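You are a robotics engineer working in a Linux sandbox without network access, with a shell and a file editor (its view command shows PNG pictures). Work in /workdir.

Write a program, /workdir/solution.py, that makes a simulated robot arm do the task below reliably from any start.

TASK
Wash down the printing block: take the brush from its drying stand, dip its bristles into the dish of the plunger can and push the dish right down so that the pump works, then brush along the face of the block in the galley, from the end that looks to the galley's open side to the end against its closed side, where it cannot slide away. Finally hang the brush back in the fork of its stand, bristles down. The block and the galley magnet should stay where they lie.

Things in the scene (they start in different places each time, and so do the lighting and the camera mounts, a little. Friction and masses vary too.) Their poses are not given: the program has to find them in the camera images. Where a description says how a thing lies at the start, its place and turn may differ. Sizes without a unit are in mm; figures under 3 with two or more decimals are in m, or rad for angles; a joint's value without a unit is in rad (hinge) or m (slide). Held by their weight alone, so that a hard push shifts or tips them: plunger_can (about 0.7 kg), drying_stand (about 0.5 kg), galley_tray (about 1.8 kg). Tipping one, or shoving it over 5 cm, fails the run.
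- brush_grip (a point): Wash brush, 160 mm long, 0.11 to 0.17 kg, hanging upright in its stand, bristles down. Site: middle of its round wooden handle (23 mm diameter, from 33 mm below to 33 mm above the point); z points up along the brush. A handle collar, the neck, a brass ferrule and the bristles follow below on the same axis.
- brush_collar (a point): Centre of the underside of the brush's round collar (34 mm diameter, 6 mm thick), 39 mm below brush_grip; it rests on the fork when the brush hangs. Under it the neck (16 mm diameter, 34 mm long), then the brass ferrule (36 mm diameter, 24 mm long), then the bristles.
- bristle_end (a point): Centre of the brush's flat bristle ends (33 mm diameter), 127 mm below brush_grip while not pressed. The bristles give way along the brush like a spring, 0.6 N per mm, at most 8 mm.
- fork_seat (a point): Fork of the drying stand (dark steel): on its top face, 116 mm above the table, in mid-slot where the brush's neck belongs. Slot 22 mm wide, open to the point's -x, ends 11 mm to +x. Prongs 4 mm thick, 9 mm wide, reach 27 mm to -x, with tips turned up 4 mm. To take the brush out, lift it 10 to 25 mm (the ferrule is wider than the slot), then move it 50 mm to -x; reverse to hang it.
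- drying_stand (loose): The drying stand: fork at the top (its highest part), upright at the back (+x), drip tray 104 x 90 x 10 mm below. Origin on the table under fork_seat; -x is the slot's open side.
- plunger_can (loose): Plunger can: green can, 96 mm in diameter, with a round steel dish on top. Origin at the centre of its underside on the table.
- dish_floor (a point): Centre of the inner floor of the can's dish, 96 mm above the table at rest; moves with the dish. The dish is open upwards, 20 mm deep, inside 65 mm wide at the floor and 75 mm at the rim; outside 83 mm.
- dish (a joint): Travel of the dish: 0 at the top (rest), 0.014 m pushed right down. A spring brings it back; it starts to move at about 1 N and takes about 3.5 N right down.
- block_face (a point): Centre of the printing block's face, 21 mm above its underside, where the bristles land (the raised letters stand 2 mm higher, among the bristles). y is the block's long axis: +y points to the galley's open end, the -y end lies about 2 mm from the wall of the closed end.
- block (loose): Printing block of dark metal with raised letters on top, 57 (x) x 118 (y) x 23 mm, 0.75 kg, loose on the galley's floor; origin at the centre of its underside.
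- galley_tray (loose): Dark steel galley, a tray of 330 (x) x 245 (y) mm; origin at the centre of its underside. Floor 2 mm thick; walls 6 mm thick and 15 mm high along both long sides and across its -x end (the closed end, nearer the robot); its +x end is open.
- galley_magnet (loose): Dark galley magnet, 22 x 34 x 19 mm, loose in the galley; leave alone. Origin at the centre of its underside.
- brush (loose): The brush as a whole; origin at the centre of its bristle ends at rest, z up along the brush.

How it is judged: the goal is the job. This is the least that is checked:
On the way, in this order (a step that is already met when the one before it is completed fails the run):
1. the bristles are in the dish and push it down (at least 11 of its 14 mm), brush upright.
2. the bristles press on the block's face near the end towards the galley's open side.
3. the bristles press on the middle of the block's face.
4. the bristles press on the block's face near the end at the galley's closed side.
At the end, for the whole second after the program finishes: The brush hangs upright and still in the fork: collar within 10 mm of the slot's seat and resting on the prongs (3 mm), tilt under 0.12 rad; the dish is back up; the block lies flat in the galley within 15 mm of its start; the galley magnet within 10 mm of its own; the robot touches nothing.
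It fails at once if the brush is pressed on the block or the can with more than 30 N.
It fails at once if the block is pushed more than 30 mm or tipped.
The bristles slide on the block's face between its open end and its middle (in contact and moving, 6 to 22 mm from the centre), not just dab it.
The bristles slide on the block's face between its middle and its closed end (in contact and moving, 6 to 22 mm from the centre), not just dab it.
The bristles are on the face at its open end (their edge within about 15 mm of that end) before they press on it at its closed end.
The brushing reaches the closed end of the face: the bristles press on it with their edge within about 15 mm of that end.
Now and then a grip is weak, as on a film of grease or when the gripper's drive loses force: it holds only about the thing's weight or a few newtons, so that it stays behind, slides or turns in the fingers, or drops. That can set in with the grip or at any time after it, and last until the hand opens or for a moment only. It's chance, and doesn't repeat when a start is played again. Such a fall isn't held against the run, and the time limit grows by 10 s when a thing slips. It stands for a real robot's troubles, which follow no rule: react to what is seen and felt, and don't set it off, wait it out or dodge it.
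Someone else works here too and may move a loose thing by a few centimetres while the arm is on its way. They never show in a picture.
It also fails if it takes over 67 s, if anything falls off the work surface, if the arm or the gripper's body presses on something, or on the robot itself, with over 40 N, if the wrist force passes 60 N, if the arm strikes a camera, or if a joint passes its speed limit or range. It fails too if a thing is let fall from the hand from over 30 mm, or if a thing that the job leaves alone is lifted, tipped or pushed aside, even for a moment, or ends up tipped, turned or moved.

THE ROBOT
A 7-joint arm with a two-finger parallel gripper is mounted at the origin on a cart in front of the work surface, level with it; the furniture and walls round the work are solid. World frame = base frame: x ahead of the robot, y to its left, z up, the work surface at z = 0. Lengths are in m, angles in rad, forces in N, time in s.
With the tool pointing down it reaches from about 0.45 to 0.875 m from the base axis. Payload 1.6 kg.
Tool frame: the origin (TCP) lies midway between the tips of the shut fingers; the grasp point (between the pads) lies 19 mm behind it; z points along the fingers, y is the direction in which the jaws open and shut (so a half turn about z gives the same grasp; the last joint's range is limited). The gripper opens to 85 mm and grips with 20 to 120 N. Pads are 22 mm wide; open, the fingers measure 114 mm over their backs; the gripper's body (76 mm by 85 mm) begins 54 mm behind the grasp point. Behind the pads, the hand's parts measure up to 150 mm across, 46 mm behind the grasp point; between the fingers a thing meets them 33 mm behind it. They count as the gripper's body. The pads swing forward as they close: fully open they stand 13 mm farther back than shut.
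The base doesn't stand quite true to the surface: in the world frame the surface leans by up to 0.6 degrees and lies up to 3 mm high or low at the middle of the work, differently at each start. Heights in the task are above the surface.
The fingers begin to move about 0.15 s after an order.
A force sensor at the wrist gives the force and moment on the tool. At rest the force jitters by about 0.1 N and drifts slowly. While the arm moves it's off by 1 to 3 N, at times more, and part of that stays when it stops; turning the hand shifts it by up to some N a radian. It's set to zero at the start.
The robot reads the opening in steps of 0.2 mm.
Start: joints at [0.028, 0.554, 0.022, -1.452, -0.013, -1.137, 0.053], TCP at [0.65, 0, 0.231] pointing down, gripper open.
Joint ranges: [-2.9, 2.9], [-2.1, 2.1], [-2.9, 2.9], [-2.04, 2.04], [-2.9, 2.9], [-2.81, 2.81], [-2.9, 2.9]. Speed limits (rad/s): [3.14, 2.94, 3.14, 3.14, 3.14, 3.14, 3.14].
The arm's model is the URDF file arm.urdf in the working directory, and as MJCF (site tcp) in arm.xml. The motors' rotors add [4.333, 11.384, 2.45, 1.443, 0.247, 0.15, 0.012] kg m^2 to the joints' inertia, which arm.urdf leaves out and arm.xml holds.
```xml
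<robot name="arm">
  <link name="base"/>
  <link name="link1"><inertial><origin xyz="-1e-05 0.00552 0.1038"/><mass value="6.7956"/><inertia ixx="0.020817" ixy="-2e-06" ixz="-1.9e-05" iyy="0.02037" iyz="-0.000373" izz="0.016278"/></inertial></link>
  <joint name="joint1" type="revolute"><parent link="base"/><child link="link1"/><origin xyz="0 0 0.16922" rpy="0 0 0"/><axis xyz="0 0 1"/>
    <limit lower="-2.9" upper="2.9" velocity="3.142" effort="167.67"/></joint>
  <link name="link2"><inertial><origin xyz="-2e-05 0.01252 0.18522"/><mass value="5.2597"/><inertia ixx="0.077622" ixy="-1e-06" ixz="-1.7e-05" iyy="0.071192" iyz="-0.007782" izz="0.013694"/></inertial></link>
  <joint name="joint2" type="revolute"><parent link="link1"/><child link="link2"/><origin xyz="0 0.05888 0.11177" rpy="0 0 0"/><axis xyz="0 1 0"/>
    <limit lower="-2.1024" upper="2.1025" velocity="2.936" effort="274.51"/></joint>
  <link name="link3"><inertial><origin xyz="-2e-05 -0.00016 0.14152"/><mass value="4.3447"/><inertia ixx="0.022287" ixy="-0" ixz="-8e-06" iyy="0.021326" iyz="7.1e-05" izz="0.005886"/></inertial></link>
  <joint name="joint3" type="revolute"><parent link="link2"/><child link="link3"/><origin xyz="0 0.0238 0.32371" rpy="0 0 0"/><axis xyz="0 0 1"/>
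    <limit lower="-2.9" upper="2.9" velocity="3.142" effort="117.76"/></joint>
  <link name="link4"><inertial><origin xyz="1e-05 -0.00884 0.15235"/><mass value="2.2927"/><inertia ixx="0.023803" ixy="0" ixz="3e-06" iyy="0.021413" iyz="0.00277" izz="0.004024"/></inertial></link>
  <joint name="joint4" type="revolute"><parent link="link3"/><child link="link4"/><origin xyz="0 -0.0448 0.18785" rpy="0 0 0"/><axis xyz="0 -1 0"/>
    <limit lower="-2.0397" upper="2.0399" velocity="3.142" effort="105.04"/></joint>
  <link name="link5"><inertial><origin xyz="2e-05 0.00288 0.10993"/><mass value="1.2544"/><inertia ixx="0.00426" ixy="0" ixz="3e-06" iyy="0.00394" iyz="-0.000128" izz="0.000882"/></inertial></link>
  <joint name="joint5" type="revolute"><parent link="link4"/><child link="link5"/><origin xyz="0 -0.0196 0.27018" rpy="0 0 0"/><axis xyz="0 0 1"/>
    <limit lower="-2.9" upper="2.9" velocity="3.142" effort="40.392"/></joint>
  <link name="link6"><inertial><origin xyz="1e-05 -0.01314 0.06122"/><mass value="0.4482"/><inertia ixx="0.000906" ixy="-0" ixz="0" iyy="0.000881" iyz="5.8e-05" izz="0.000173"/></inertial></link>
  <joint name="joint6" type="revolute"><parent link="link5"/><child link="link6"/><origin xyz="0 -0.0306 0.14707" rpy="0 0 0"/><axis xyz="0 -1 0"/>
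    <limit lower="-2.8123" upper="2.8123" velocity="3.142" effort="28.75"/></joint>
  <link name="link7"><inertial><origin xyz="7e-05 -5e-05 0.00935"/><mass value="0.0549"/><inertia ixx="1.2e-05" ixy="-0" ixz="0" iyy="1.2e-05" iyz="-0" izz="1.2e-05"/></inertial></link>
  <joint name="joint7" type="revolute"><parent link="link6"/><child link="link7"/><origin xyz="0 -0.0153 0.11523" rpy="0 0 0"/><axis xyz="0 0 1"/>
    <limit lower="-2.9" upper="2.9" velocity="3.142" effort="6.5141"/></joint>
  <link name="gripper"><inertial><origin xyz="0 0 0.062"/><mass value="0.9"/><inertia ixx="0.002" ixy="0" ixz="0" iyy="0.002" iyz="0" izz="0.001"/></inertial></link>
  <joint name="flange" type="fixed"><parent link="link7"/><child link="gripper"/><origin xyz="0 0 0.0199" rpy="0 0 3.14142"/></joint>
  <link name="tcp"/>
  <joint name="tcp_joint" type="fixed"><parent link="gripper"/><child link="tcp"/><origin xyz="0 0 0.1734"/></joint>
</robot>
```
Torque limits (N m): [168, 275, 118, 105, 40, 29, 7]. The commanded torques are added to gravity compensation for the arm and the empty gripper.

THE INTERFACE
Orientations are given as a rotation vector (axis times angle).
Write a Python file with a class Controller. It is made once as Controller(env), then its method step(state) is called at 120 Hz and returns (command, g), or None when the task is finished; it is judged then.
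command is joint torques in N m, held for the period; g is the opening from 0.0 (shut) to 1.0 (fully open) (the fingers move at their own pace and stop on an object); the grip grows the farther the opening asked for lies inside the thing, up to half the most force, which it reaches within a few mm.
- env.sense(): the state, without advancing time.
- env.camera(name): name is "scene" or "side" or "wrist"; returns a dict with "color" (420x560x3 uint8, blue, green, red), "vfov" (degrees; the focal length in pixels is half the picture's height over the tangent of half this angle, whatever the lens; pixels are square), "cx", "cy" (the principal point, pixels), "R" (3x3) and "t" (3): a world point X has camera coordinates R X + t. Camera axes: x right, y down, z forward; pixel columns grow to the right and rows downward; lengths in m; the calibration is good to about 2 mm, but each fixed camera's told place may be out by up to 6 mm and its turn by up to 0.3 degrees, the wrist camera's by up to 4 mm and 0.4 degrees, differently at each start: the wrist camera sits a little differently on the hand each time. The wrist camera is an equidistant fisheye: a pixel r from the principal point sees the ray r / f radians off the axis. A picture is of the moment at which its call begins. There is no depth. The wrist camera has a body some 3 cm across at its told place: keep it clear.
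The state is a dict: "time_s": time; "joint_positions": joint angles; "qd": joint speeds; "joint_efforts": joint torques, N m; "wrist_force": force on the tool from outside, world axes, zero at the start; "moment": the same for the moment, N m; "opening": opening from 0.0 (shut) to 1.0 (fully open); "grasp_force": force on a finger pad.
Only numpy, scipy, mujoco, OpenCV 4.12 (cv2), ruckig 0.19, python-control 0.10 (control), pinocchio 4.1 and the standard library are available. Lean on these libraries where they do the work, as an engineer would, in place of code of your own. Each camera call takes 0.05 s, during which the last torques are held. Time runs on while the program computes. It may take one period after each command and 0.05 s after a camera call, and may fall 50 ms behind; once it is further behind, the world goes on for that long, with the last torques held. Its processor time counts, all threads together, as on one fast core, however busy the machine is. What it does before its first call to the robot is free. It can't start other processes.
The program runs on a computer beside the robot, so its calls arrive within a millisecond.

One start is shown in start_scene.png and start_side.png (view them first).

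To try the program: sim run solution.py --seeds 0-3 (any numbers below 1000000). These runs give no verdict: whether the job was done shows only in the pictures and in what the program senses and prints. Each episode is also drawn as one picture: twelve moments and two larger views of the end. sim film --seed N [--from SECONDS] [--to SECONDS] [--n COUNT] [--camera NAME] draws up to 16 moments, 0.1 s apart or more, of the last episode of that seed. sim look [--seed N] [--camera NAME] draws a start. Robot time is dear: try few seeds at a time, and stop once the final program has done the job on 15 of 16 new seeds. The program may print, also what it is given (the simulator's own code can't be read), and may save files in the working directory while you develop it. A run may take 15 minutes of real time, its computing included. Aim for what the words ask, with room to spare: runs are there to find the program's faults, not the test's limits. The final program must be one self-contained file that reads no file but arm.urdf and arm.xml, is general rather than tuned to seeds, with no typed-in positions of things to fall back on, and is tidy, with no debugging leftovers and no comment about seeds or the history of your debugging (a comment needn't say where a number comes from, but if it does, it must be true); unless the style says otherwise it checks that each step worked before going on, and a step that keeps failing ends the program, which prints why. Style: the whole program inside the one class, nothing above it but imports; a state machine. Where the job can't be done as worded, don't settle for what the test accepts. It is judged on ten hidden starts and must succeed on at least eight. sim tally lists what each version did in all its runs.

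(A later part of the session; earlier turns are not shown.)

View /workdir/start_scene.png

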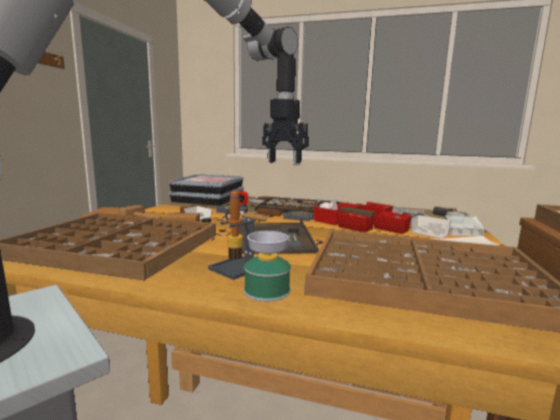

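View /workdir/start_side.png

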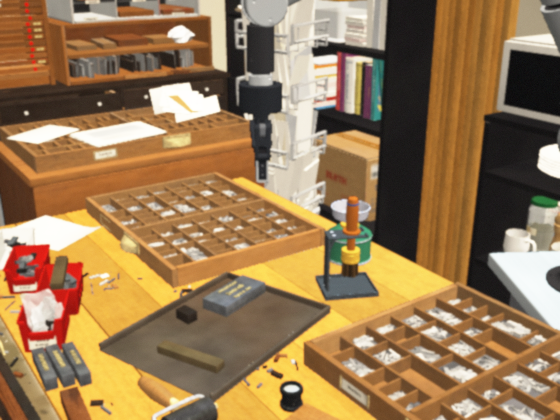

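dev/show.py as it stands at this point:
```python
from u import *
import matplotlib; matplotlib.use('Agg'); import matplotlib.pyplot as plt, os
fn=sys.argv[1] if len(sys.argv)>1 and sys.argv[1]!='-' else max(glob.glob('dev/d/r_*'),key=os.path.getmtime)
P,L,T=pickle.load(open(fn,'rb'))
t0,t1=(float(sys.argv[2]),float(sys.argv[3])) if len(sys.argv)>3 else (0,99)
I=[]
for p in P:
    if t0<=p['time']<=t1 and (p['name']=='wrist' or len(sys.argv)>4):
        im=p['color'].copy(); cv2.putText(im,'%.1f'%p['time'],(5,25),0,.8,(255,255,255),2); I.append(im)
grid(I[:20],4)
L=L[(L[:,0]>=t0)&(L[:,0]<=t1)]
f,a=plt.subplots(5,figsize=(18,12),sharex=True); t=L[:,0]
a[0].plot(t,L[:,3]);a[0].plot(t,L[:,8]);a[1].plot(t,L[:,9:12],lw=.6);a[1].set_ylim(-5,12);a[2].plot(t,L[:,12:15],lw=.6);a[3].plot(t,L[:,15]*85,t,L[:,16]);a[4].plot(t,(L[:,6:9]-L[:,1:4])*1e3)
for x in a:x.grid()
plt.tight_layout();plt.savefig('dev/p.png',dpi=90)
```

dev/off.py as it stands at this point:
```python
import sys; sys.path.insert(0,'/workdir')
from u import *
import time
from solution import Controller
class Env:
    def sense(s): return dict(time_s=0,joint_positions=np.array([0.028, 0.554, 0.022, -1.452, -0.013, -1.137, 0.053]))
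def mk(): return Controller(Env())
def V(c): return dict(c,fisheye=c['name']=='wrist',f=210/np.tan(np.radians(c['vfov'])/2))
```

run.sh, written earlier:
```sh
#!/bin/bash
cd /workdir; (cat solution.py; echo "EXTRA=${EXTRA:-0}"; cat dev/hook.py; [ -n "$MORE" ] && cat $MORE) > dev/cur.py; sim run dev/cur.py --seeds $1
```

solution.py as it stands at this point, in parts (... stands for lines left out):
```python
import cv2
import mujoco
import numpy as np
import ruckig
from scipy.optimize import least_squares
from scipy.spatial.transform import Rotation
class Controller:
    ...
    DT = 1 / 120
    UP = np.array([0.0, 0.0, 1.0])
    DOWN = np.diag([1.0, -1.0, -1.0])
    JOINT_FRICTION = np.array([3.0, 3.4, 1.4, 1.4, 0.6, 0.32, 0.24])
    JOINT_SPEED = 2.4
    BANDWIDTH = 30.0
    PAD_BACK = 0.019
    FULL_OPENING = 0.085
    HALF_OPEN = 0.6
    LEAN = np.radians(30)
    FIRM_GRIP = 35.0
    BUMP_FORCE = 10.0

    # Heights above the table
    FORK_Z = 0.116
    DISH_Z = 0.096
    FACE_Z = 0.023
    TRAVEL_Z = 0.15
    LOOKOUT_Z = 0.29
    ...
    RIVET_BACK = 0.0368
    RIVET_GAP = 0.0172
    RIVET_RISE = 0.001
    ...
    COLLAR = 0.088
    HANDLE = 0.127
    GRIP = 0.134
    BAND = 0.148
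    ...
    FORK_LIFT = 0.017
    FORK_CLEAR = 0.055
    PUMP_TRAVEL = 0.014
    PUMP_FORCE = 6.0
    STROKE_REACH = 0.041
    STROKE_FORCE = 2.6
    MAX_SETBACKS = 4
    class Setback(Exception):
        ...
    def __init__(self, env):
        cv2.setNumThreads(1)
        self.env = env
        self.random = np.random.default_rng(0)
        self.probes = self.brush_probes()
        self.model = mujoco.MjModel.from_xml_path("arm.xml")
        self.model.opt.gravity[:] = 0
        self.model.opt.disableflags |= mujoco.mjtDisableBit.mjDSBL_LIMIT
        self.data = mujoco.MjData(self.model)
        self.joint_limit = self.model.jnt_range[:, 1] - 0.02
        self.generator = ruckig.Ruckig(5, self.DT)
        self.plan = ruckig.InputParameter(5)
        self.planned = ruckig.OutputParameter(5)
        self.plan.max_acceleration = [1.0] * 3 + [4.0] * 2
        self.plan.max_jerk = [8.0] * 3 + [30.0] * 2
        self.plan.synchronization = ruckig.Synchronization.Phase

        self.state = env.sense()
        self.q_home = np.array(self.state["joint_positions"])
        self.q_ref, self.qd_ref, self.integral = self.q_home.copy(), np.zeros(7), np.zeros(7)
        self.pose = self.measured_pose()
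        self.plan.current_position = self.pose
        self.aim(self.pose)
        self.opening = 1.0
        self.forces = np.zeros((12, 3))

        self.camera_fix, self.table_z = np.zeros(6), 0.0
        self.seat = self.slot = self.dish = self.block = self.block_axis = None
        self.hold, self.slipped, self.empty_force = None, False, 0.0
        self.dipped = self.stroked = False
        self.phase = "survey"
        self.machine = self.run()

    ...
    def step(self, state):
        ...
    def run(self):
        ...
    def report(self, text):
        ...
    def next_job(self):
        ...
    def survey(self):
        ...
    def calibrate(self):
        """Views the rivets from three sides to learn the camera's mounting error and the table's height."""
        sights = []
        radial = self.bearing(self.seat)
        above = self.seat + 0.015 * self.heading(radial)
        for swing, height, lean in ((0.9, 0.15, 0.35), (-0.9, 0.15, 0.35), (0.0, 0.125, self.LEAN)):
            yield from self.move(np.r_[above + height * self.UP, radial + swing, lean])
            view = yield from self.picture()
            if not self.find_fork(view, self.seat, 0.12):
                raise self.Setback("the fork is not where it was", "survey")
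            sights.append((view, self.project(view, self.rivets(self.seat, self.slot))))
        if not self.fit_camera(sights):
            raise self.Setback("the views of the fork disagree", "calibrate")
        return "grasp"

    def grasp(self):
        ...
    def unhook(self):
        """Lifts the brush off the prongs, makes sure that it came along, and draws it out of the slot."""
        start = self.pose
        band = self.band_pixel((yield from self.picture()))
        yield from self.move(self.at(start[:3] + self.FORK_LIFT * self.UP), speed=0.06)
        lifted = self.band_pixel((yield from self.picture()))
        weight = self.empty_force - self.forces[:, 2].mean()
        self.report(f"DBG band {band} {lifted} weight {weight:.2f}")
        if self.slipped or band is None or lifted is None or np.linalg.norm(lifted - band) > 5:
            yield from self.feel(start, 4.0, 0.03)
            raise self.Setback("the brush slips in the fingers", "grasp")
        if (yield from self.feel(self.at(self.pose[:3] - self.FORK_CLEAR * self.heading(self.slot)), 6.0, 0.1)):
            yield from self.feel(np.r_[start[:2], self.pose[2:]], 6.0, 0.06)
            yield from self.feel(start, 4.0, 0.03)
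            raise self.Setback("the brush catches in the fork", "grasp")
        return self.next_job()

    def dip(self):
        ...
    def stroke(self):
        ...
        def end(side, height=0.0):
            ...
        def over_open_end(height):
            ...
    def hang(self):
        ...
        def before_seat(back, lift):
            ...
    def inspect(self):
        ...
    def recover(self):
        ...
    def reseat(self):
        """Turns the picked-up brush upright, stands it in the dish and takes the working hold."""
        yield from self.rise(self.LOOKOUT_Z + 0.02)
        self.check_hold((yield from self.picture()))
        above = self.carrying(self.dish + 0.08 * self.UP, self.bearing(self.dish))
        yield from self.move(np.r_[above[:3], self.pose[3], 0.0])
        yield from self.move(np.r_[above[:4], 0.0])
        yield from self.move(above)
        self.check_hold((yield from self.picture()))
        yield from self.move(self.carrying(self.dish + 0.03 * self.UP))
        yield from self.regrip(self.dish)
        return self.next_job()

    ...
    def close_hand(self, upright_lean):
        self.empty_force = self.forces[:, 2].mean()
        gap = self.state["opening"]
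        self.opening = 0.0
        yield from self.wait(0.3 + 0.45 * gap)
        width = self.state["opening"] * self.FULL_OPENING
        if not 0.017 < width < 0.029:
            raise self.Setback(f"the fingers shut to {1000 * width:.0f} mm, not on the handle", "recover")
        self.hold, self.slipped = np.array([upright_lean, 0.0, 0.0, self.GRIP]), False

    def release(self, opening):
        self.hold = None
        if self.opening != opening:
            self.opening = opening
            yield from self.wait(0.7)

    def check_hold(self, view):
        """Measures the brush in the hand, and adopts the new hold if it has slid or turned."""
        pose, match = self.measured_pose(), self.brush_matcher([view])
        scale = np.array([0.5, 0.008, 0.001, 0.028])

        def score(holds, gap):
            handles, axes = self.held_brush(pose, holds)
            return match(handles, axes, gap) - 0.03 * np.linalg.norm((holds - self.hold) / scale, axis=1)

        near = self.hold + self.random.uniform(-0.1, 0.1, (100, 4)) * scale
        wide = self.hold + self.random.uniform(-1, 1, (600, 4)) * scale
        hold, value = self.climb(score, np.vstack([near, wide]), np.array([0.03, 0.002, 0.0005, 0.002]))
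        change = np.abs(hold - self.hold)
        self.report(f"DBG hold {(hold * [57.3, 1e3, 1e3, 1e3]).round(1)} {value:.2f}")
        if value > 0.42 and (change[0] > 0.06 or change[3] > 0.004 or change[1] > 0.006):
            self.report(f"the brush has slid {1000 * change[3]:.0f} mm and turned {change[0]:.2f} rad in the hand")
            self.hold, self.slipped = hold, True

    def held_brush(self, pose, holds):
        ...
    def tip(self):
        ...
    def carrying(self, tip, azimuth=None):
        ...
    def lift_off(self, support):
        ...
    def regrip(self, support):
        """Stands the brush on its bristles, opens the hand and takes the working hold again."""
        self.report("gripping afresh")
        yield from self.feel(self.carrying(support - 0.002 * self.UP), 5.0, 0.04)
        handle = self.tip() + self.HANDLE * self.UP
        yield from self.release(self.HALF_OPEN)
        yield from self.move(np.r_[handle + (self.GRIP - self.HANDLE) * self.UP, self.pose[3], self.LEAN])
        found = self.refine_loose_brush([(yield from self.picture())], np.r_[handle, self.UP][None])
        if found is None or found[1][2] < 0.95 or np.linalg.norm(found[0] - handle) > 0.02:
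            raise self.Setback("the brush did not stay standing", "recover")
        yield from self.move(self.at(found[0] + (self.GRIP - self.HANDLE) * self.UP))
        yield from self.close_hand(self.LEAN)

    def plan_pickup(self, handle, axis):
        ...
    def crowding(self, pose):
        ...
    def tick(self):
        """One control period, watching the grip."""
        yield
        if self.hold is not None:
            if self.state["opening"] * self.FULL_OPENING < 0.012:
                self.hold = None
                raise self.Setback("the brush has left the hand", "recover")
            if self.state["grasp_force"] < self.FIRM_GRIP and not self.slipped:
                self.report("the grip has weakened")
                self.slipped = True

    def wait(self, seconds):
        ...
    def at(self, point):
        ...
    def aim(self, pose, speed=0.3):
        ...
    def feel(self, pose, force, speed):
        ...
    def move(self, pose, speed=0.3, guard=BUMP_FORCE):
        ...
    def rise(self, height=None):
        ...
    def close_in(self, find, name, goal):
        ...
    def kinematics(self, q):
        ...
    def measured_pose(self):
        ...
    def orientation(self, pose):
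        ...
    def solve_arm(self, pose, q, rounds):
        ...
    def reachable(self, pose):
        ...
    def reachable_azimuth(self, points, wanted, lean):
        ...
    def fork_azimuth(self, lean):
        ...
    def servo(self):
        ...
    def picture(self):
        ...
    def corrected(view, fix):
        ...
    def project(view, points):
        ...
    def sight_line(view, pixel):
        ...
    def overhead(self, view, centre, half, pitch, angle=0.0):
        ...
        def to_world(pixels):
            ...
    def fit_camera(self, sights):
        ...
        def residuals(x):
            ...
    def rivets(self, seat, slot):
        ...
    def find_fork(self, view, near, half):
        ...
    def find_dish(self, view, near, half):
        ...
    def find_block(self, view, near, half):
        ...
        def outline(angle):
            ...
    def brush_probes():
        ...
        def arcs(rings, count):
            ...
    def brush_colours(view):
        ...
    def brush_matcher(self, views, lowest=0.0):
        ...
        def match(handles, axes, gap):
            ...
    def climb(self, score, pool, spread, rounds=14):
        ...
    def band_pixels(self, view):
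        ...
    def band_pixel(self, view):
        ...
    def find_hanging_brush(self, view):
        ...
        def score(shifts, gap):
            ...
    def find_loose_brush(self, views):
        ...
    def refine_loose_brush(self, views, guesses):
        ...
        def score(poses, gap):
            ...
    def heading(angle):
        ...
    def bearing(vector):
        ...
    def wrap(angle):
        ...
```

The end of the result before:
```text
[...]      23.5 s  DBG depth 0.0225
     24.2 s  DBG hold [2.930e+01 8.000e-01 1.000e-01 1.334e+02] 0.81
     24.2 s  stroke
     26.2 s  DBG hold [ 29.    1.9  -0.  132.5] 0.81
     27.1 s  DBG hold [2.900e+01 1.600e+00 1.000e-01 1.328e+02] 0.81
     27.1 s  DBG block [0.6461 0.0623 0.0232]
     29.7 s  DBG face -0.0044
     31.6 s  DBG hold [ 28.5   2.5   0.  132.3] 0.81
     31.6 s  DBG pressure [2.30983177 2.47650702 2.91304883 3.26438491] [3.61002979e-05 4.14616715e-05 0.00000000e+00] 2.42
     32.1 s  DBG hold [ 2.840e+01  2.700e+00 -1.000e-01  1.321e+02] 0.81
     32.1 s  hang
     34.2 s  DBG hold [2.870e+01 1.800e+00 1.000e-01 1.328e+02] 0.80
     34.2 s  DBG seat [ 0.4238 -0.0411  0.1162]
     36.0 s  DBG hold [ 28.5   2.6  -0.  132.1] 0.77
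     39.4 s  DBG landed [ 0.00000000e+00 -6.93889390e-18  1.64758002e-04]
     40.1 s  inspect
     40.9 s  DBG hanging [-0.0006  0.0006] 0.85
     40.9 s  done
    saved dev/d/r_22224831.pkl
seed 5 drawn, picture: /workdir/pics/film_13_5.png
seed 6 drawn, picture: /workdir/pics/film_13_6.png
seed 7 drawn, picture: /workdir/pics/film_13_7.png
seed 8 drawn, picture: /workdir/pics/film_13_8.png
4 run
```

```bash
cd /workdir && python dev/show.py dev/d/r_22224831.pkl 11 20; cat > dev/t4.py <<'E'
from off import *
P,L,T=pickle.load(open('dev/d/r_22224831.pkl','rb'))
C=mk(); p=P[0]; pt,Rt=p['hand']; Rc=p['R']@Rt; cc=Rt.T@(-p['R'].T@p['t']-pt)
seat=np.array([.45,0,.116])
def view(pose):
    R=C.orientation(pose); Rw=Rc@R.T; return dict(p,R=Rw,t=-Rw@(pose[:3]+R@cc))
def ev(vs):
    V=[view(np.r_[seat+[f,s,h],az,l]) for f,s,h,az,l in vs]
    def res(x): return np.r_[np.ravel([C.project(C.corrected(v,x[:6]),C.rivets(x[6:9],x[9])) for v in V])/.3,x[:3]/.002,x[3:6]/.0035,x[8]/.0025]
    x=np.r_[np.zeros(6),seat,0]; J=np.array([(res(x+1e-6*e)-res(x))/1e-6 for e in np.eye(10)]).T
    print(np.sqrt(np.diag(np.linalg.inv(J.T@J)))*1e3,[C.project(v,C.rivets(seat,0)).mean(0).round() for v in V])
ev([(.015,0,.15,.9,.35),(.015,0,.15,-.9,.35),(.015,0,.125,0,.52)])
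ev([(.015,0,.15,.9,.35),(.015,0,.15,-.9,.35),(.015,-.08,.125,0,.52),(.015,.08,.125,0,.52)])
ev([(.03,0,.15,.9,.2),(.03,0,.15,-.9,.2),(.015,-.08,.125,0,.52),(.015,.08,.125,0,.52)])
ev([(.03,0,.15,1.1,.2),(.03,0,.15,-1.1,.2),(.03,-.08,.125,0,.6),(.03,.08,.125,0,.6)])
ev([(.03,.05,.15,1.1,.2),(.03,.05,.15,-1.1,.2),(.03,-.08,.125,0,.6),(.03,.08,.125,0,.6)])
ev([(.03,-.07,.14,.9,.3),(.03,.07,.14,.9,.3),(.03,-.07,.14,-.9,.3),(.03,.07,.125,0,.6)])
ev([(.03,0,.15,.9,.1),(.03,0,.15,-.9,.1),(.03,-.08,.125,0,.75),(.03,.08,.125,0,.75)])
E
python dev/t4.py
```

View /workdir/dev/p.png

View /workdir/dev/m.png

```text
[ 0.6982  1.1043  1.4728  2.9027  2.6882  3.4819  0.2111  0.4412  1.2744 11.784 ] [array([281., 126.]), array([238., 126.]), array([256., 102.])]
[0.7967 1.099  0.7189 2.8745 2.941  1.5603 0.1547 0.3899 0.9976 9.8862] [array([281., 126.]), array([238., 126.]), array([144., 108.]), array([373., 105.])]
[ 0.7913  1.0169  0.4932  2.9279  2.8407  1.5606  0.1598  0.3997  0.7473 10.097 ] [array([267., 162.]), array([254., 162.]), array([144., 108.]), array([373., 105.])]
[ 0.7939  0.9896  0.4313  2.9839  2.8713  1.5288  0.141   0.4004  0.629  10.3642] [array([268., 163.]), array([253., 163.]), array([145., 114.]), array([373., 112.])]
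[ 0.7789  0.9836  0.4497  2.8514  2.8129  1.5287  0.1512  0.4076  0.6552 10.3682] [array([294., 211.]), array([281., 110.]), array([145., 114.]), array([373., 112.])]
[ 0.6937  1.0747  0.6879  2.6576  2.5447  1.8216  0.1526  0.4116  0.9247 10.4193] [array([206.,  82.]), array([317., 208.]), array([206., 208.]), array([359., 111.])]
[ 0.7513  0.9573  0.3101  2.9997  2.6801  1.6113  0.1645  0.4125  0.5142 10.4583] [array([267., 178.]), array([254., 178.]), array([138.,  94.]), array([378.,  91.])]
```

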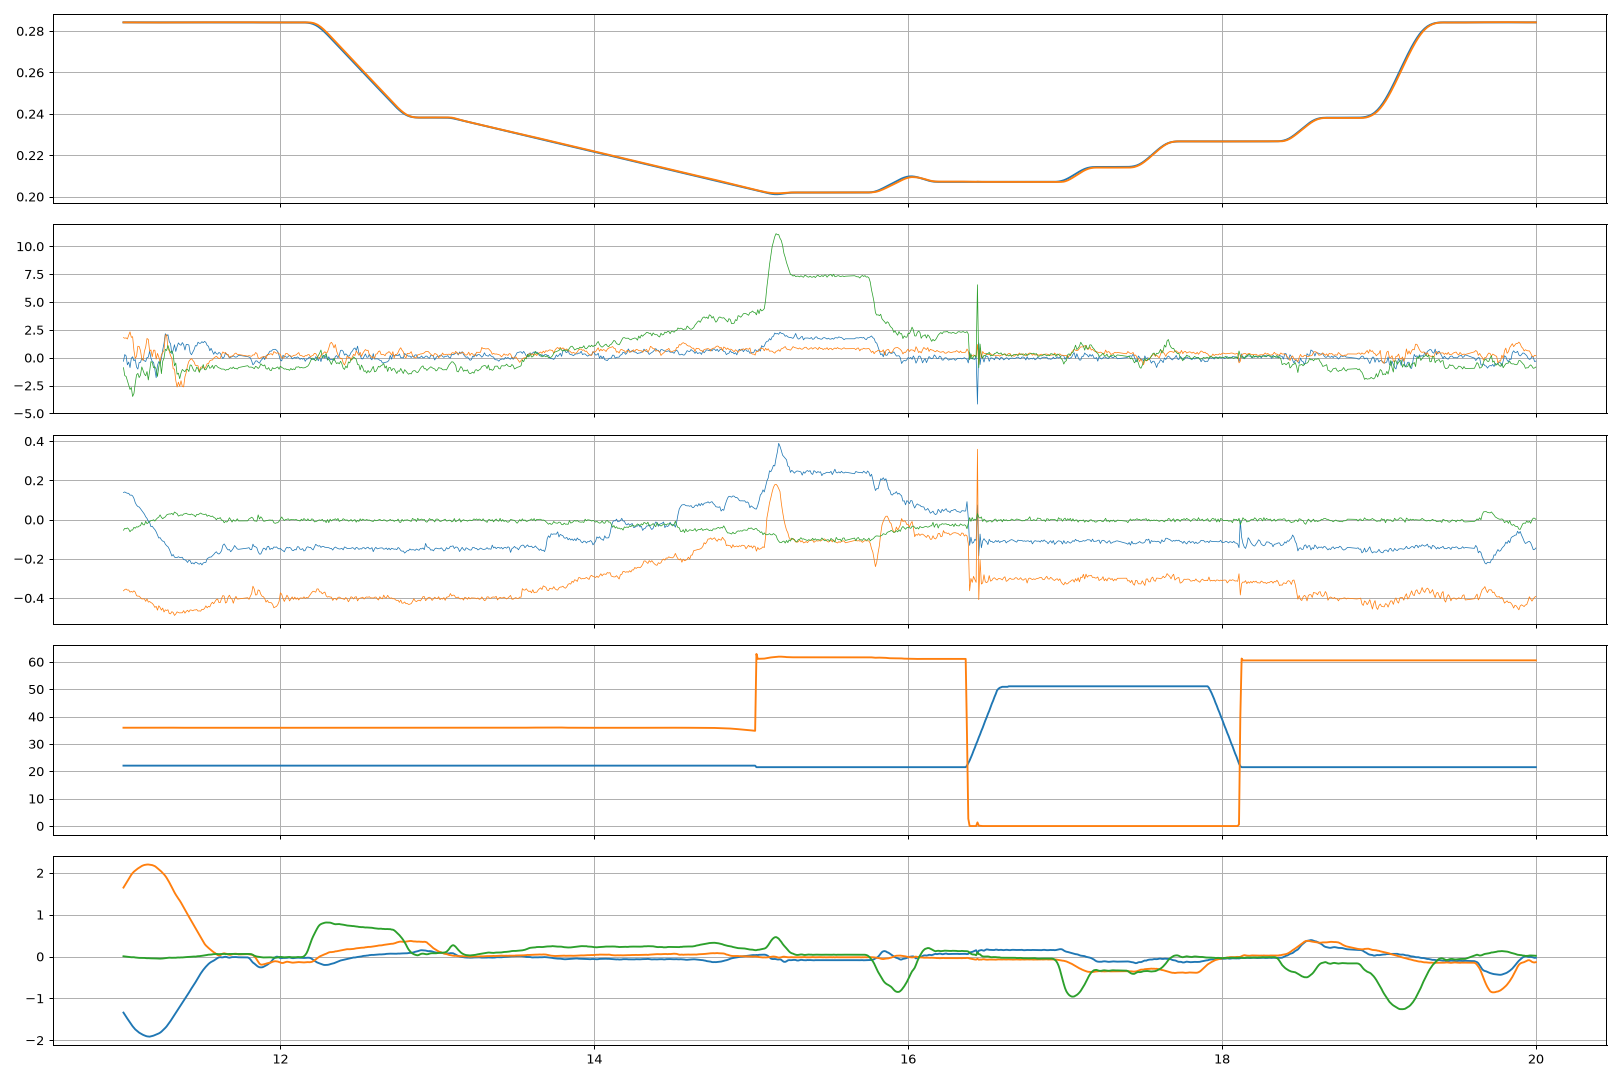

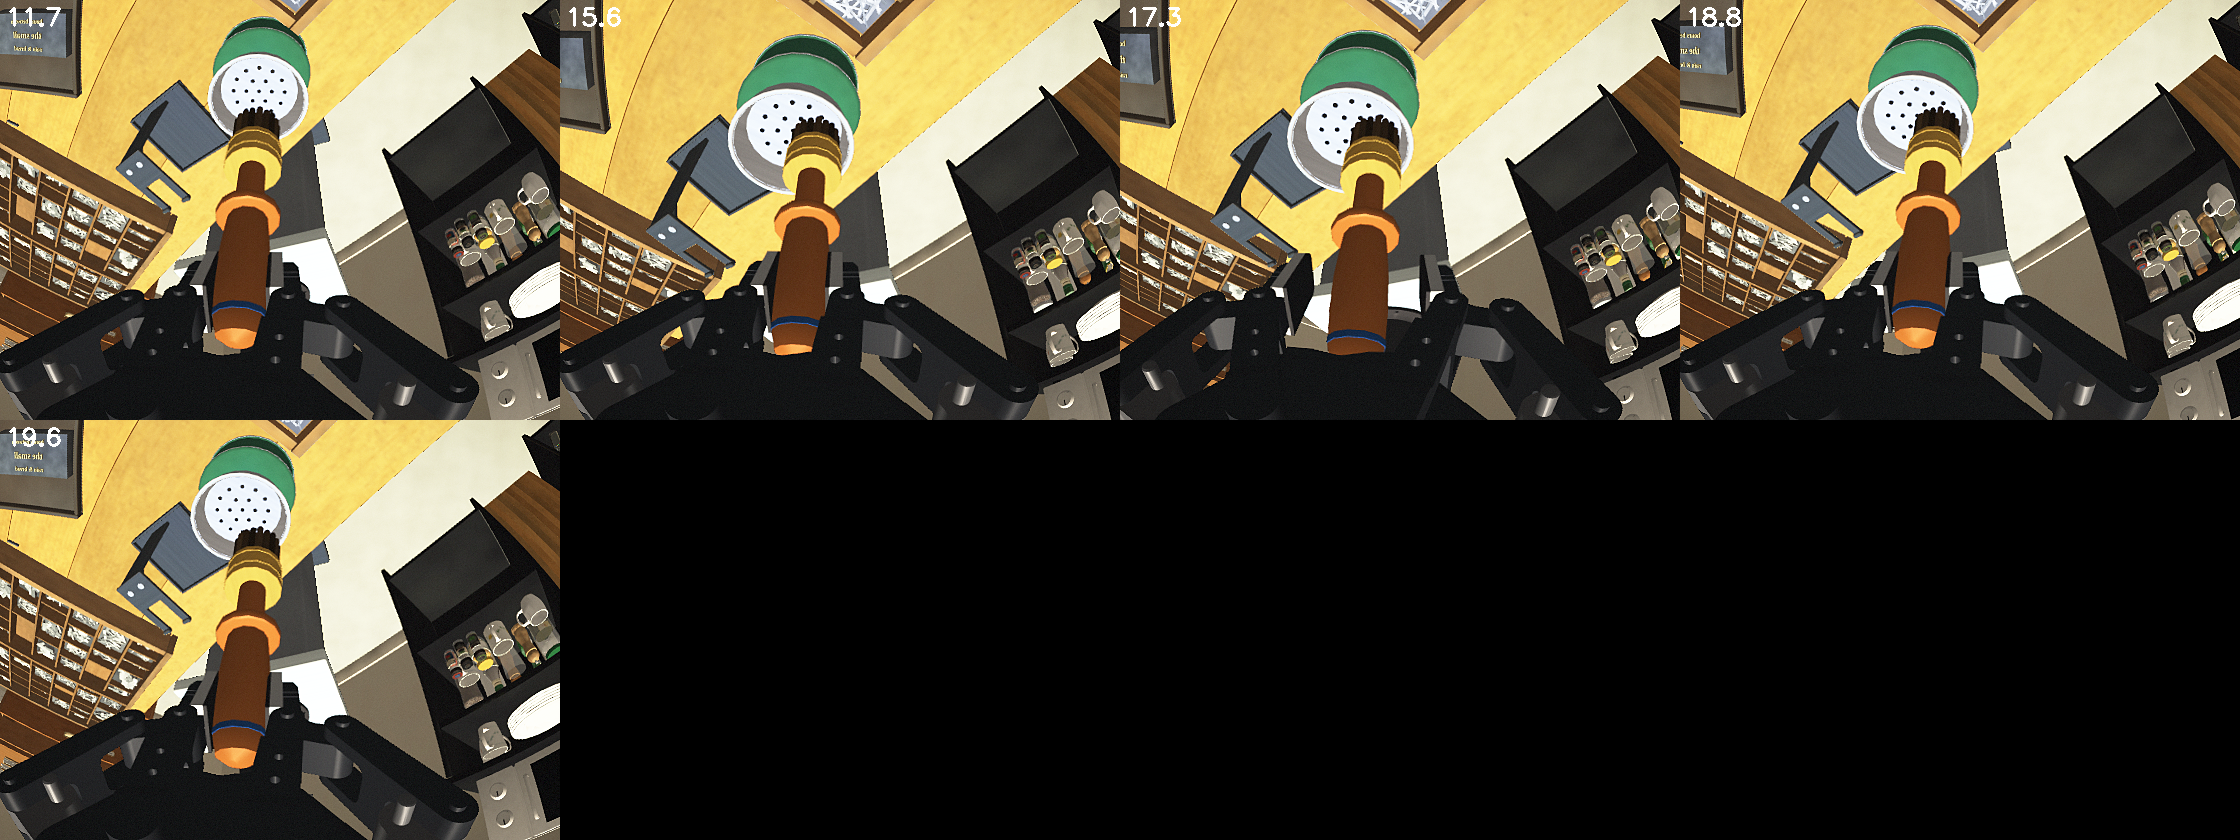

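```bash
cd /workdir && cat > dev/ed.py <<'E'
s=open('/workdir/solution.py').read()
def R(a,b):
    global s
    assert s.count(a)==1,(a,s.count(a)); s=s.replace(a,b)
def W(): open('/workdir/solution.py','w').write(s)
E
cd dev && python - <<'E'
from ed import *
import pickle,numpy as np
P,L,T=pickle.load(open('d/r_22224831.pkl','rb'))
print(L[(L[:,0]>7.5)&(L[:,0]<12)][::20,[0,15,16]].round(2).tolist())
R("FIRM_GRIP = 35.0","FIRM_GRIP = 48.0")
R('''        """Views the rivets from three sides''','''        """Views the rivets from four sides''')
R('''        above = self.seat + 0.015 * self.heading(radial)
        for swing, height, lean in ((0.9, 0.15, 0.35), (-0.9, 0.15, 0.35), (0.0, 0.125, self.LEAN)):
            yield from self.move(np.r_[above + height * self.UP, radial + swing, lean])
''','''        above = self.seat + 0.035 * self.heading(radial)
        for swing, aside, height, lean in ((0.9, 0.0, 0.15, 0.15), (0.0, 0.075, 0.13, 0.65),
                                           (0.0, -0.075, 0.13, 0.65), (-0.9, 0.0, 0.15, 0.15)):
            point = above + aside * self.heading(radial + np.pi / 2) + height * self.UP
            yield from self.move(np.r_[point, radial + swing, lean])
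''')
R('''        band = self.band_pixel((yield from self.picture()))
        yield from self.move(self.at(start[:3] + self.FORK_LIFT * self.UP), speed=0.06)
        lifted = self.band_pixel((yield from self.picture()))
        weight = self.empty_force - self.forces[:, 2].mean()
        self.report(f"DBG band {band} {lifted} weight {weight:.2f}")
        if self.slipped or band is None or lifted is None or np.linalg.norm(lifted - band) > 5:
''','''        yield from self.move(self.at(start[:3] + self.FORK_LIFT * self.UP), speed=0.06)
        if self.band_moved((yield from self.picture())) or self.slipped:
''')
R("self.hold, self.slipped, self.empty_force = None, False, 0.0","self.hold, self.band, self.slipped = None, None, False")
R("        self.empty_force = self.forces[:, 2].mean()\n","")
R("self.wait(0.3 + 0.45 * gap)","self.wait(0.25 + 0.45 * gap)")
R('''np.array([upright_lean, 0.0, 0.0, self.GRIP]), False
''','''np.array([upright_lean, 0.0, 0.0, self.GRIP]), False
        self.band = self.band_pixel((yield from self.picture()))
''')
R('''    def check_hold(self, view):
''','''    def band_moved(self, view):
        """Whether the handle's blue band has left its place in the picture since the last call or the grip."""
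        before, self.band = self.band, self.band_pixel(view)
        self.report(f"DBG band {before} {self.band}")
        return before is None or self.band is None or np.linalg.norm(self.band - before) > 4

    def check_hold(self, view):
''')
R('''        if value > 0.42 and (change[0] > 0.06 or change[3] > 0.004 or change[1] > 0.006):
            self.report(f"the brush has slid {1000 * change[3]:.0f} mm and turned {change[0]:.2f} rad in the hand")
            self.hold, self.slipped = hold, True
''','''        moved = self.band_moved(view)
        if value > 0.45 and (moved or self.slipped or change[0] > 0.07 or change[3] > 0.006):
            self.report(f"the brush has slid {1000 * change[3]:.0f} mm and turned {change[0]:.2f} rad in the hand")
            self.hold, self.slipped = hold, True
        self.slipped = self.slipped or moved
''')
R('''        yield from self.feel(self.carrying(support - 0.002 * self.UP), 5.0, 0.04)
''','''        standing = self.carrying(support - 0.003 * self.UP)
        yield from self.feel(standing, 5.0 if standing[2] < self.pose[2] else np.inf, 0.04)
''')
R('''        yield from self.rise(self.LOOKOUT_Z + 0.02)
''','''        self.slipped = True
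        yield from self.rise(self.LOOKOUT_Z + 0.02)
''')
W()
E
cd ..; dev/run.sh 9-14 | grep -v "DBG band\|DBG hold"
```

```text
[[7.51, 1.0, 0.0], [7.72, 1.0, 0.0], [7.89, 0.84, 0.0], [8.06, 0.56, 0.0], [8.22, 0.26, 52.46], [8.39, 0.26, 58.84], [8.61, 0.26, 36.68], [8.78, 0.26, 35.92], [8.94, 0.26, 35.91], [9.16, 0.26, 35.91], [9.32, 0.26, 35.91], [9.49, 0.26, 35.91], [9.66, 0.26, 35.91], [9.82, 0.26, 35.92], [9.99, 0.26, 35.92], [10.16, 0.26, 35.92], [10.32, 0.26, 35.92], [10.49, 0.26, 35.92], [10.66, 0.26, 35.92], [10.82, 0.26, 35.92], [10.99, 0.26, 35.93], [11.16, 0.26, 36.0], [11.32, 0.26, 35.94], [11.49, 0.26, 35.92], [11.66, 0.26, 35.92], [11.88, 0.26, 35.92]]
seed 9: ran (35.35 s)
  peaks (forces smoothed over 0.04 s; joint_speed as a share of its limit): {'wrist_N': 10.07, 'joint_speed': 0.47}
  printed:
      0.0 s  survey
      1.3 s  calibrate
      6.0 s  DBG cal [0.0013, 0.0004, -0.0006, 0.0006, 0.0017, -0.0006, 0.4469, -0.1608, 0.1172, 0.1984] 0.7
      6.0 s  grasp
      7.6 s  DBG seat [ 0.4468 -0.1609  0.1172]
      7.8 s  DBG hanging [0.0006 0.0003] 0.74
      9.5 s  unhook
     11.0 s  dip
     12.8 s  DBG dish [ 0.4395 -0.0092  0.0972]
     16.4 s  DBG depth 0.0228
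     17.1 s  stroke
     20.1 s  DBG block [0.7068 0.0365 0.0242]
     22.8 s  DBG face -0.0055
     24.6 s  DBG pressure [2.19991492 2.616814   2.82052529 3.56563539] [-0.00091838 -0.00142399  0.        ] 2.37
     25.2 s  hang
     27.4 s  DBG seat [ 0.447  -0.1608  0.1172]
     32.5 s  DBG landed [ 0.00000000e+00 -2.77555756e-17  6.47580015e-05]
     33.2 s  inspect
     34.0 s  DBG hanging [-0.0007 -0.0002] 0.75
     34.0 s  done
    saved dev/d/r_22237159.pkl
seed 10: ran (35.11 s, 0.06 s of it while the program computed)
  peaks (forces smoothed over 0.04 s; joint_speed as a share of its limit): {'wrist_N': 10.14, 'joint_speed': 0.43}
  printed:
      0.0 s  survey
      1.3 s  calibrate
      6.2 s  DBG cal [-0.0026, 0.0021, 0.0028, -0.0013, -0.0014, -0.0022, 0.4555, -0.0345, 0.1186, -0.142] 1.4
      6.2 s  grasp
      7.4 s  DBG seat [ 0.4554 -0.0346  0.1186]
      7.5 s  DBG hanging [ 0.0006 -0.0001] 0.84
      9.2 s  unhook
     10.8 s  dip
     12.6 s  DBG dish [ 0.4446 -0.1715  0.0986]
     16.1 s  DBG depth 0.0228
     16.8 s  stroke
     19.8 s  DBG block [ 0.704  -0.0207  0.0256]
     22.5 s  DBG face -0.0044
     24.4 s  DBG pressure [2.22908876 2.33544436 2.53909293 2.98941695] [4.49070652e-05 1.96548257e-05 0.00000000e+00] 2.25
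     24.9 s  hang
     27.1 s  DBG seat [ 0.4555 -0.0345  0.1186]
     32.3 s  DBG landed [ 0.00000000e+00 -6.93889390e-18  6.47580015e-05]
     33.0 s  inspect
     33.8 s  DBG hanging [-0.0006 -0.0001] 0.84
     33.8 s  done
    saved dev/d/r_22237181.pkl
seed 11: ran (34.77 s)
  peaks (forces smoothed over 0.04 s; joint_speed as a share of its limit): {'wrist_N': 10.79, 'joint_speed': 0.45}
  printed:
      0.0 s  survey
      1.3 s  calibrate
      6.0 s  DBG cal [0.0012, 0.0026, 0.0025, -0.0033, 0.0025, -0.0006, 0.4461, -0.1593, 0.1136, -0.4082] 1.3
      6.0 s  grasp
      7.2 s  DBG seat [ 0.4461 -0.1592  0.1136]
      7.4 s  DBG hanging [0.0003 0.    ] 0.81
      9.1 s  unhook
     10.6 s  dip
     12.4 s  DBG dish [0.4295 0.015  0.0936]
     16.0 s  DBG depth 0.0231
     16.7 s  stroke
     19.7 s  DBG block [ 0.7059 -0.0134  0.0206]
     22.3 s  DBG face -0.0028
     24.1 s  DBG pressure [2.13621672 2.27900471 2.56325516 3.19335361] [0.00011982 0.00023891 0.        ] 2.26
     24.7 s  hang
     26.9 s  DBG seat [ 0.4461 -0.1594  0.1136]
     31.9 s  DBG landed [0.00000000e+00 0.00000000e+00 6.47580015e-05]
     32.6 s  inspect
     33.4 s  DBG hanging [-0.0006  0.0006] 0.80
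     33.4 s  done
    saved dev/d/r_22237217.pkl
seed 12: ran (34.05 s)
  peaks (forces smoothed over 0.04 s; joint_speed as a share of its limit): {'wrist_N': 10.63, 'joint_speed': 0.47}
  printed:
      0.0 s  survey
      1.3 s  calibrate
      6.1 s  DBG cal [-0.0004, 0.0004, -0.0021, 0.0001, -0.0013, 0.0015, 0.4506, -0.0307, 0.1167, -0.3232] 1.1
      6.1 s  grasp
      7.2 s  DBG seat [ 0.4507 -0.0307  0.1167]
      7.4 s  DBG hanging [ 0.0002 -0.0003] 0.86
      9.1 s  unhook
     10.6 s  dip
     12.4 s  DBG dish [ 0.4601 -0.1634  0.0967]
     15.9 s  DBG depth 0.0217
     16.6 s  stroke
     19.4 s  DBG block [0.6369 0.0483 0.0237]
     21.8 s  DBG face -0.0017
     23.7 s  DBG pressure [1.85310987 2.0096152  2.36385027 3.05654989] [1.46236161e-04 2.35576781e-05 0.00000000e+00] 2.42
     24.2 s  hang
     26.1 s  DBG seat [ 0.4506 -0.0308  0.1167]
     31.2 s  DBG landed [ 0.00000000e+00 -3.46944695e-18  6.47580015e-05]
     31.9 s  inspect
     32.7 s  DBG hanging [-0.0004 -0.0002] 0.85
     32.7 s  done
    saved dev/d/r_22236765.pkl
seed 13: ran (34.77 s)
  peaks (forces smoothed over 0.04 s; joint_speed as a share of its limit): {'wrist_N': 10.83, 'joint_speed': 0.5}; upsets: ['plunger_can was moved 32 mm at 3.0 s']
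  printed:
      0.0 s  survey
      1.3 s  calibrate
      6.0 s  DBG cal [0.002, 0.0008, -0.0012, 0.0001, 0.0017, 0.0005, 0.428, -0.1314, 0.1174, -0.2634] 1.0
      6.0 s  grasp
      7.2 s  DBG seat [ 0.4279 -0.1312  0.1174]
      7.4 s  DBG hanging [ 0.0007 -0.0003] 0.79
      9.1 s  unhook
     10.6 s  dip
     12.4 s  DBG dish [0.4315 0.0038 0.0974]
     13.0 s  DBG dish [0.4315 0.0039 0.0974]
     16.4 s  DBG depth 0.0220
     17.1 s  stroke
     19.8 s  DBG block [0.6084 0.0788 0.0244]
     22.4 s  DBG face -0.0040
     24.1 s  DBG pressure [2.02852475 2.29293147 2.62298077 3.18227263] [-7.74030112e-05  1.73145366e-05  0.00000000e+00] 2.33
     24.7 s  hang
     26.7 s  DBG seat [ 0.4281 -0.1317  0.1174]
     31.9 s  DBG landed [0.00000000e+00 2.77555756e-17 6.47580015e-05]
     32.6 s  inspect
     33.4 s  DBG hanging [-0.0009  0.0006] 0.80
     33.4 s  done
    saved dev/d/r_22240957.pkl
seed 14: ran (34.73 s)
  peaks (forces smoothed over 0.04 s; joint_speed as a share of its limit): {'wrist_N': 10.81, 'joint_speed': 0.47}
  printed:
      0.0 s  survey
      1.3 s  calibrate
      6.1 s  DBG cal [0.0005, 0.0018, -0.0, -0.0014, 0.0004, -0.0001, 0.4306, -0.1693, 0.1166, 0.1693] 0.9
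      6.1 s  grasp
      7.7 s  DBG seat [ 0.4305 -0.1694  0.1166]
      7.8 s  DBG hanging [0.0004 0.0002] 0.76
      9.5 s  unhook
     11.0 s  dip
     12.9 s  DBG dish [ 0.4847 -0.0179  0.0966]
     16.4 s  DBG depth 0.0228
     17.1 s  stroke
     19.7 s  DBG block [0.6107 0.0844 0.0236]
     22.3 s  DBG face -0.0035
     24.1 s  DBG pressure [2.3227733  2.44627501 2.64538164 3.30401046] [-4.56309770e-04 -4.82803469e-05  0.00000000e+00] 2.37
     24.6 s  hang
     26.7 s  DBG seat [ 0.4306 -0.1691  0.1166]
     31.9 s  DBG landed [0.00000000e+00 0.00000000e+00 6.47580015e-05]
     32.6 s  inspect
     33.4 s  DBG hanging [-0.0004 -0.0006] 0.73
     33.4 s  done
    saved dev/d/r_22241239.pkl
seed 9 drawn, picture: /workdir/pics/film_19_9.png
seed 10 drawn, picture: /workdir/pics/film_19_10.png
seed 11 drawn, picture: /workdir/pics/film_19_11.png
seed 12 drawn, picture: /workdir/pics/film_19_12.png
seed 13 drawn, picture: /workdir/pics/film_19_13.png
seed 14 drawn, picture: /workdir/pics/film_19_14.png
6 run
```

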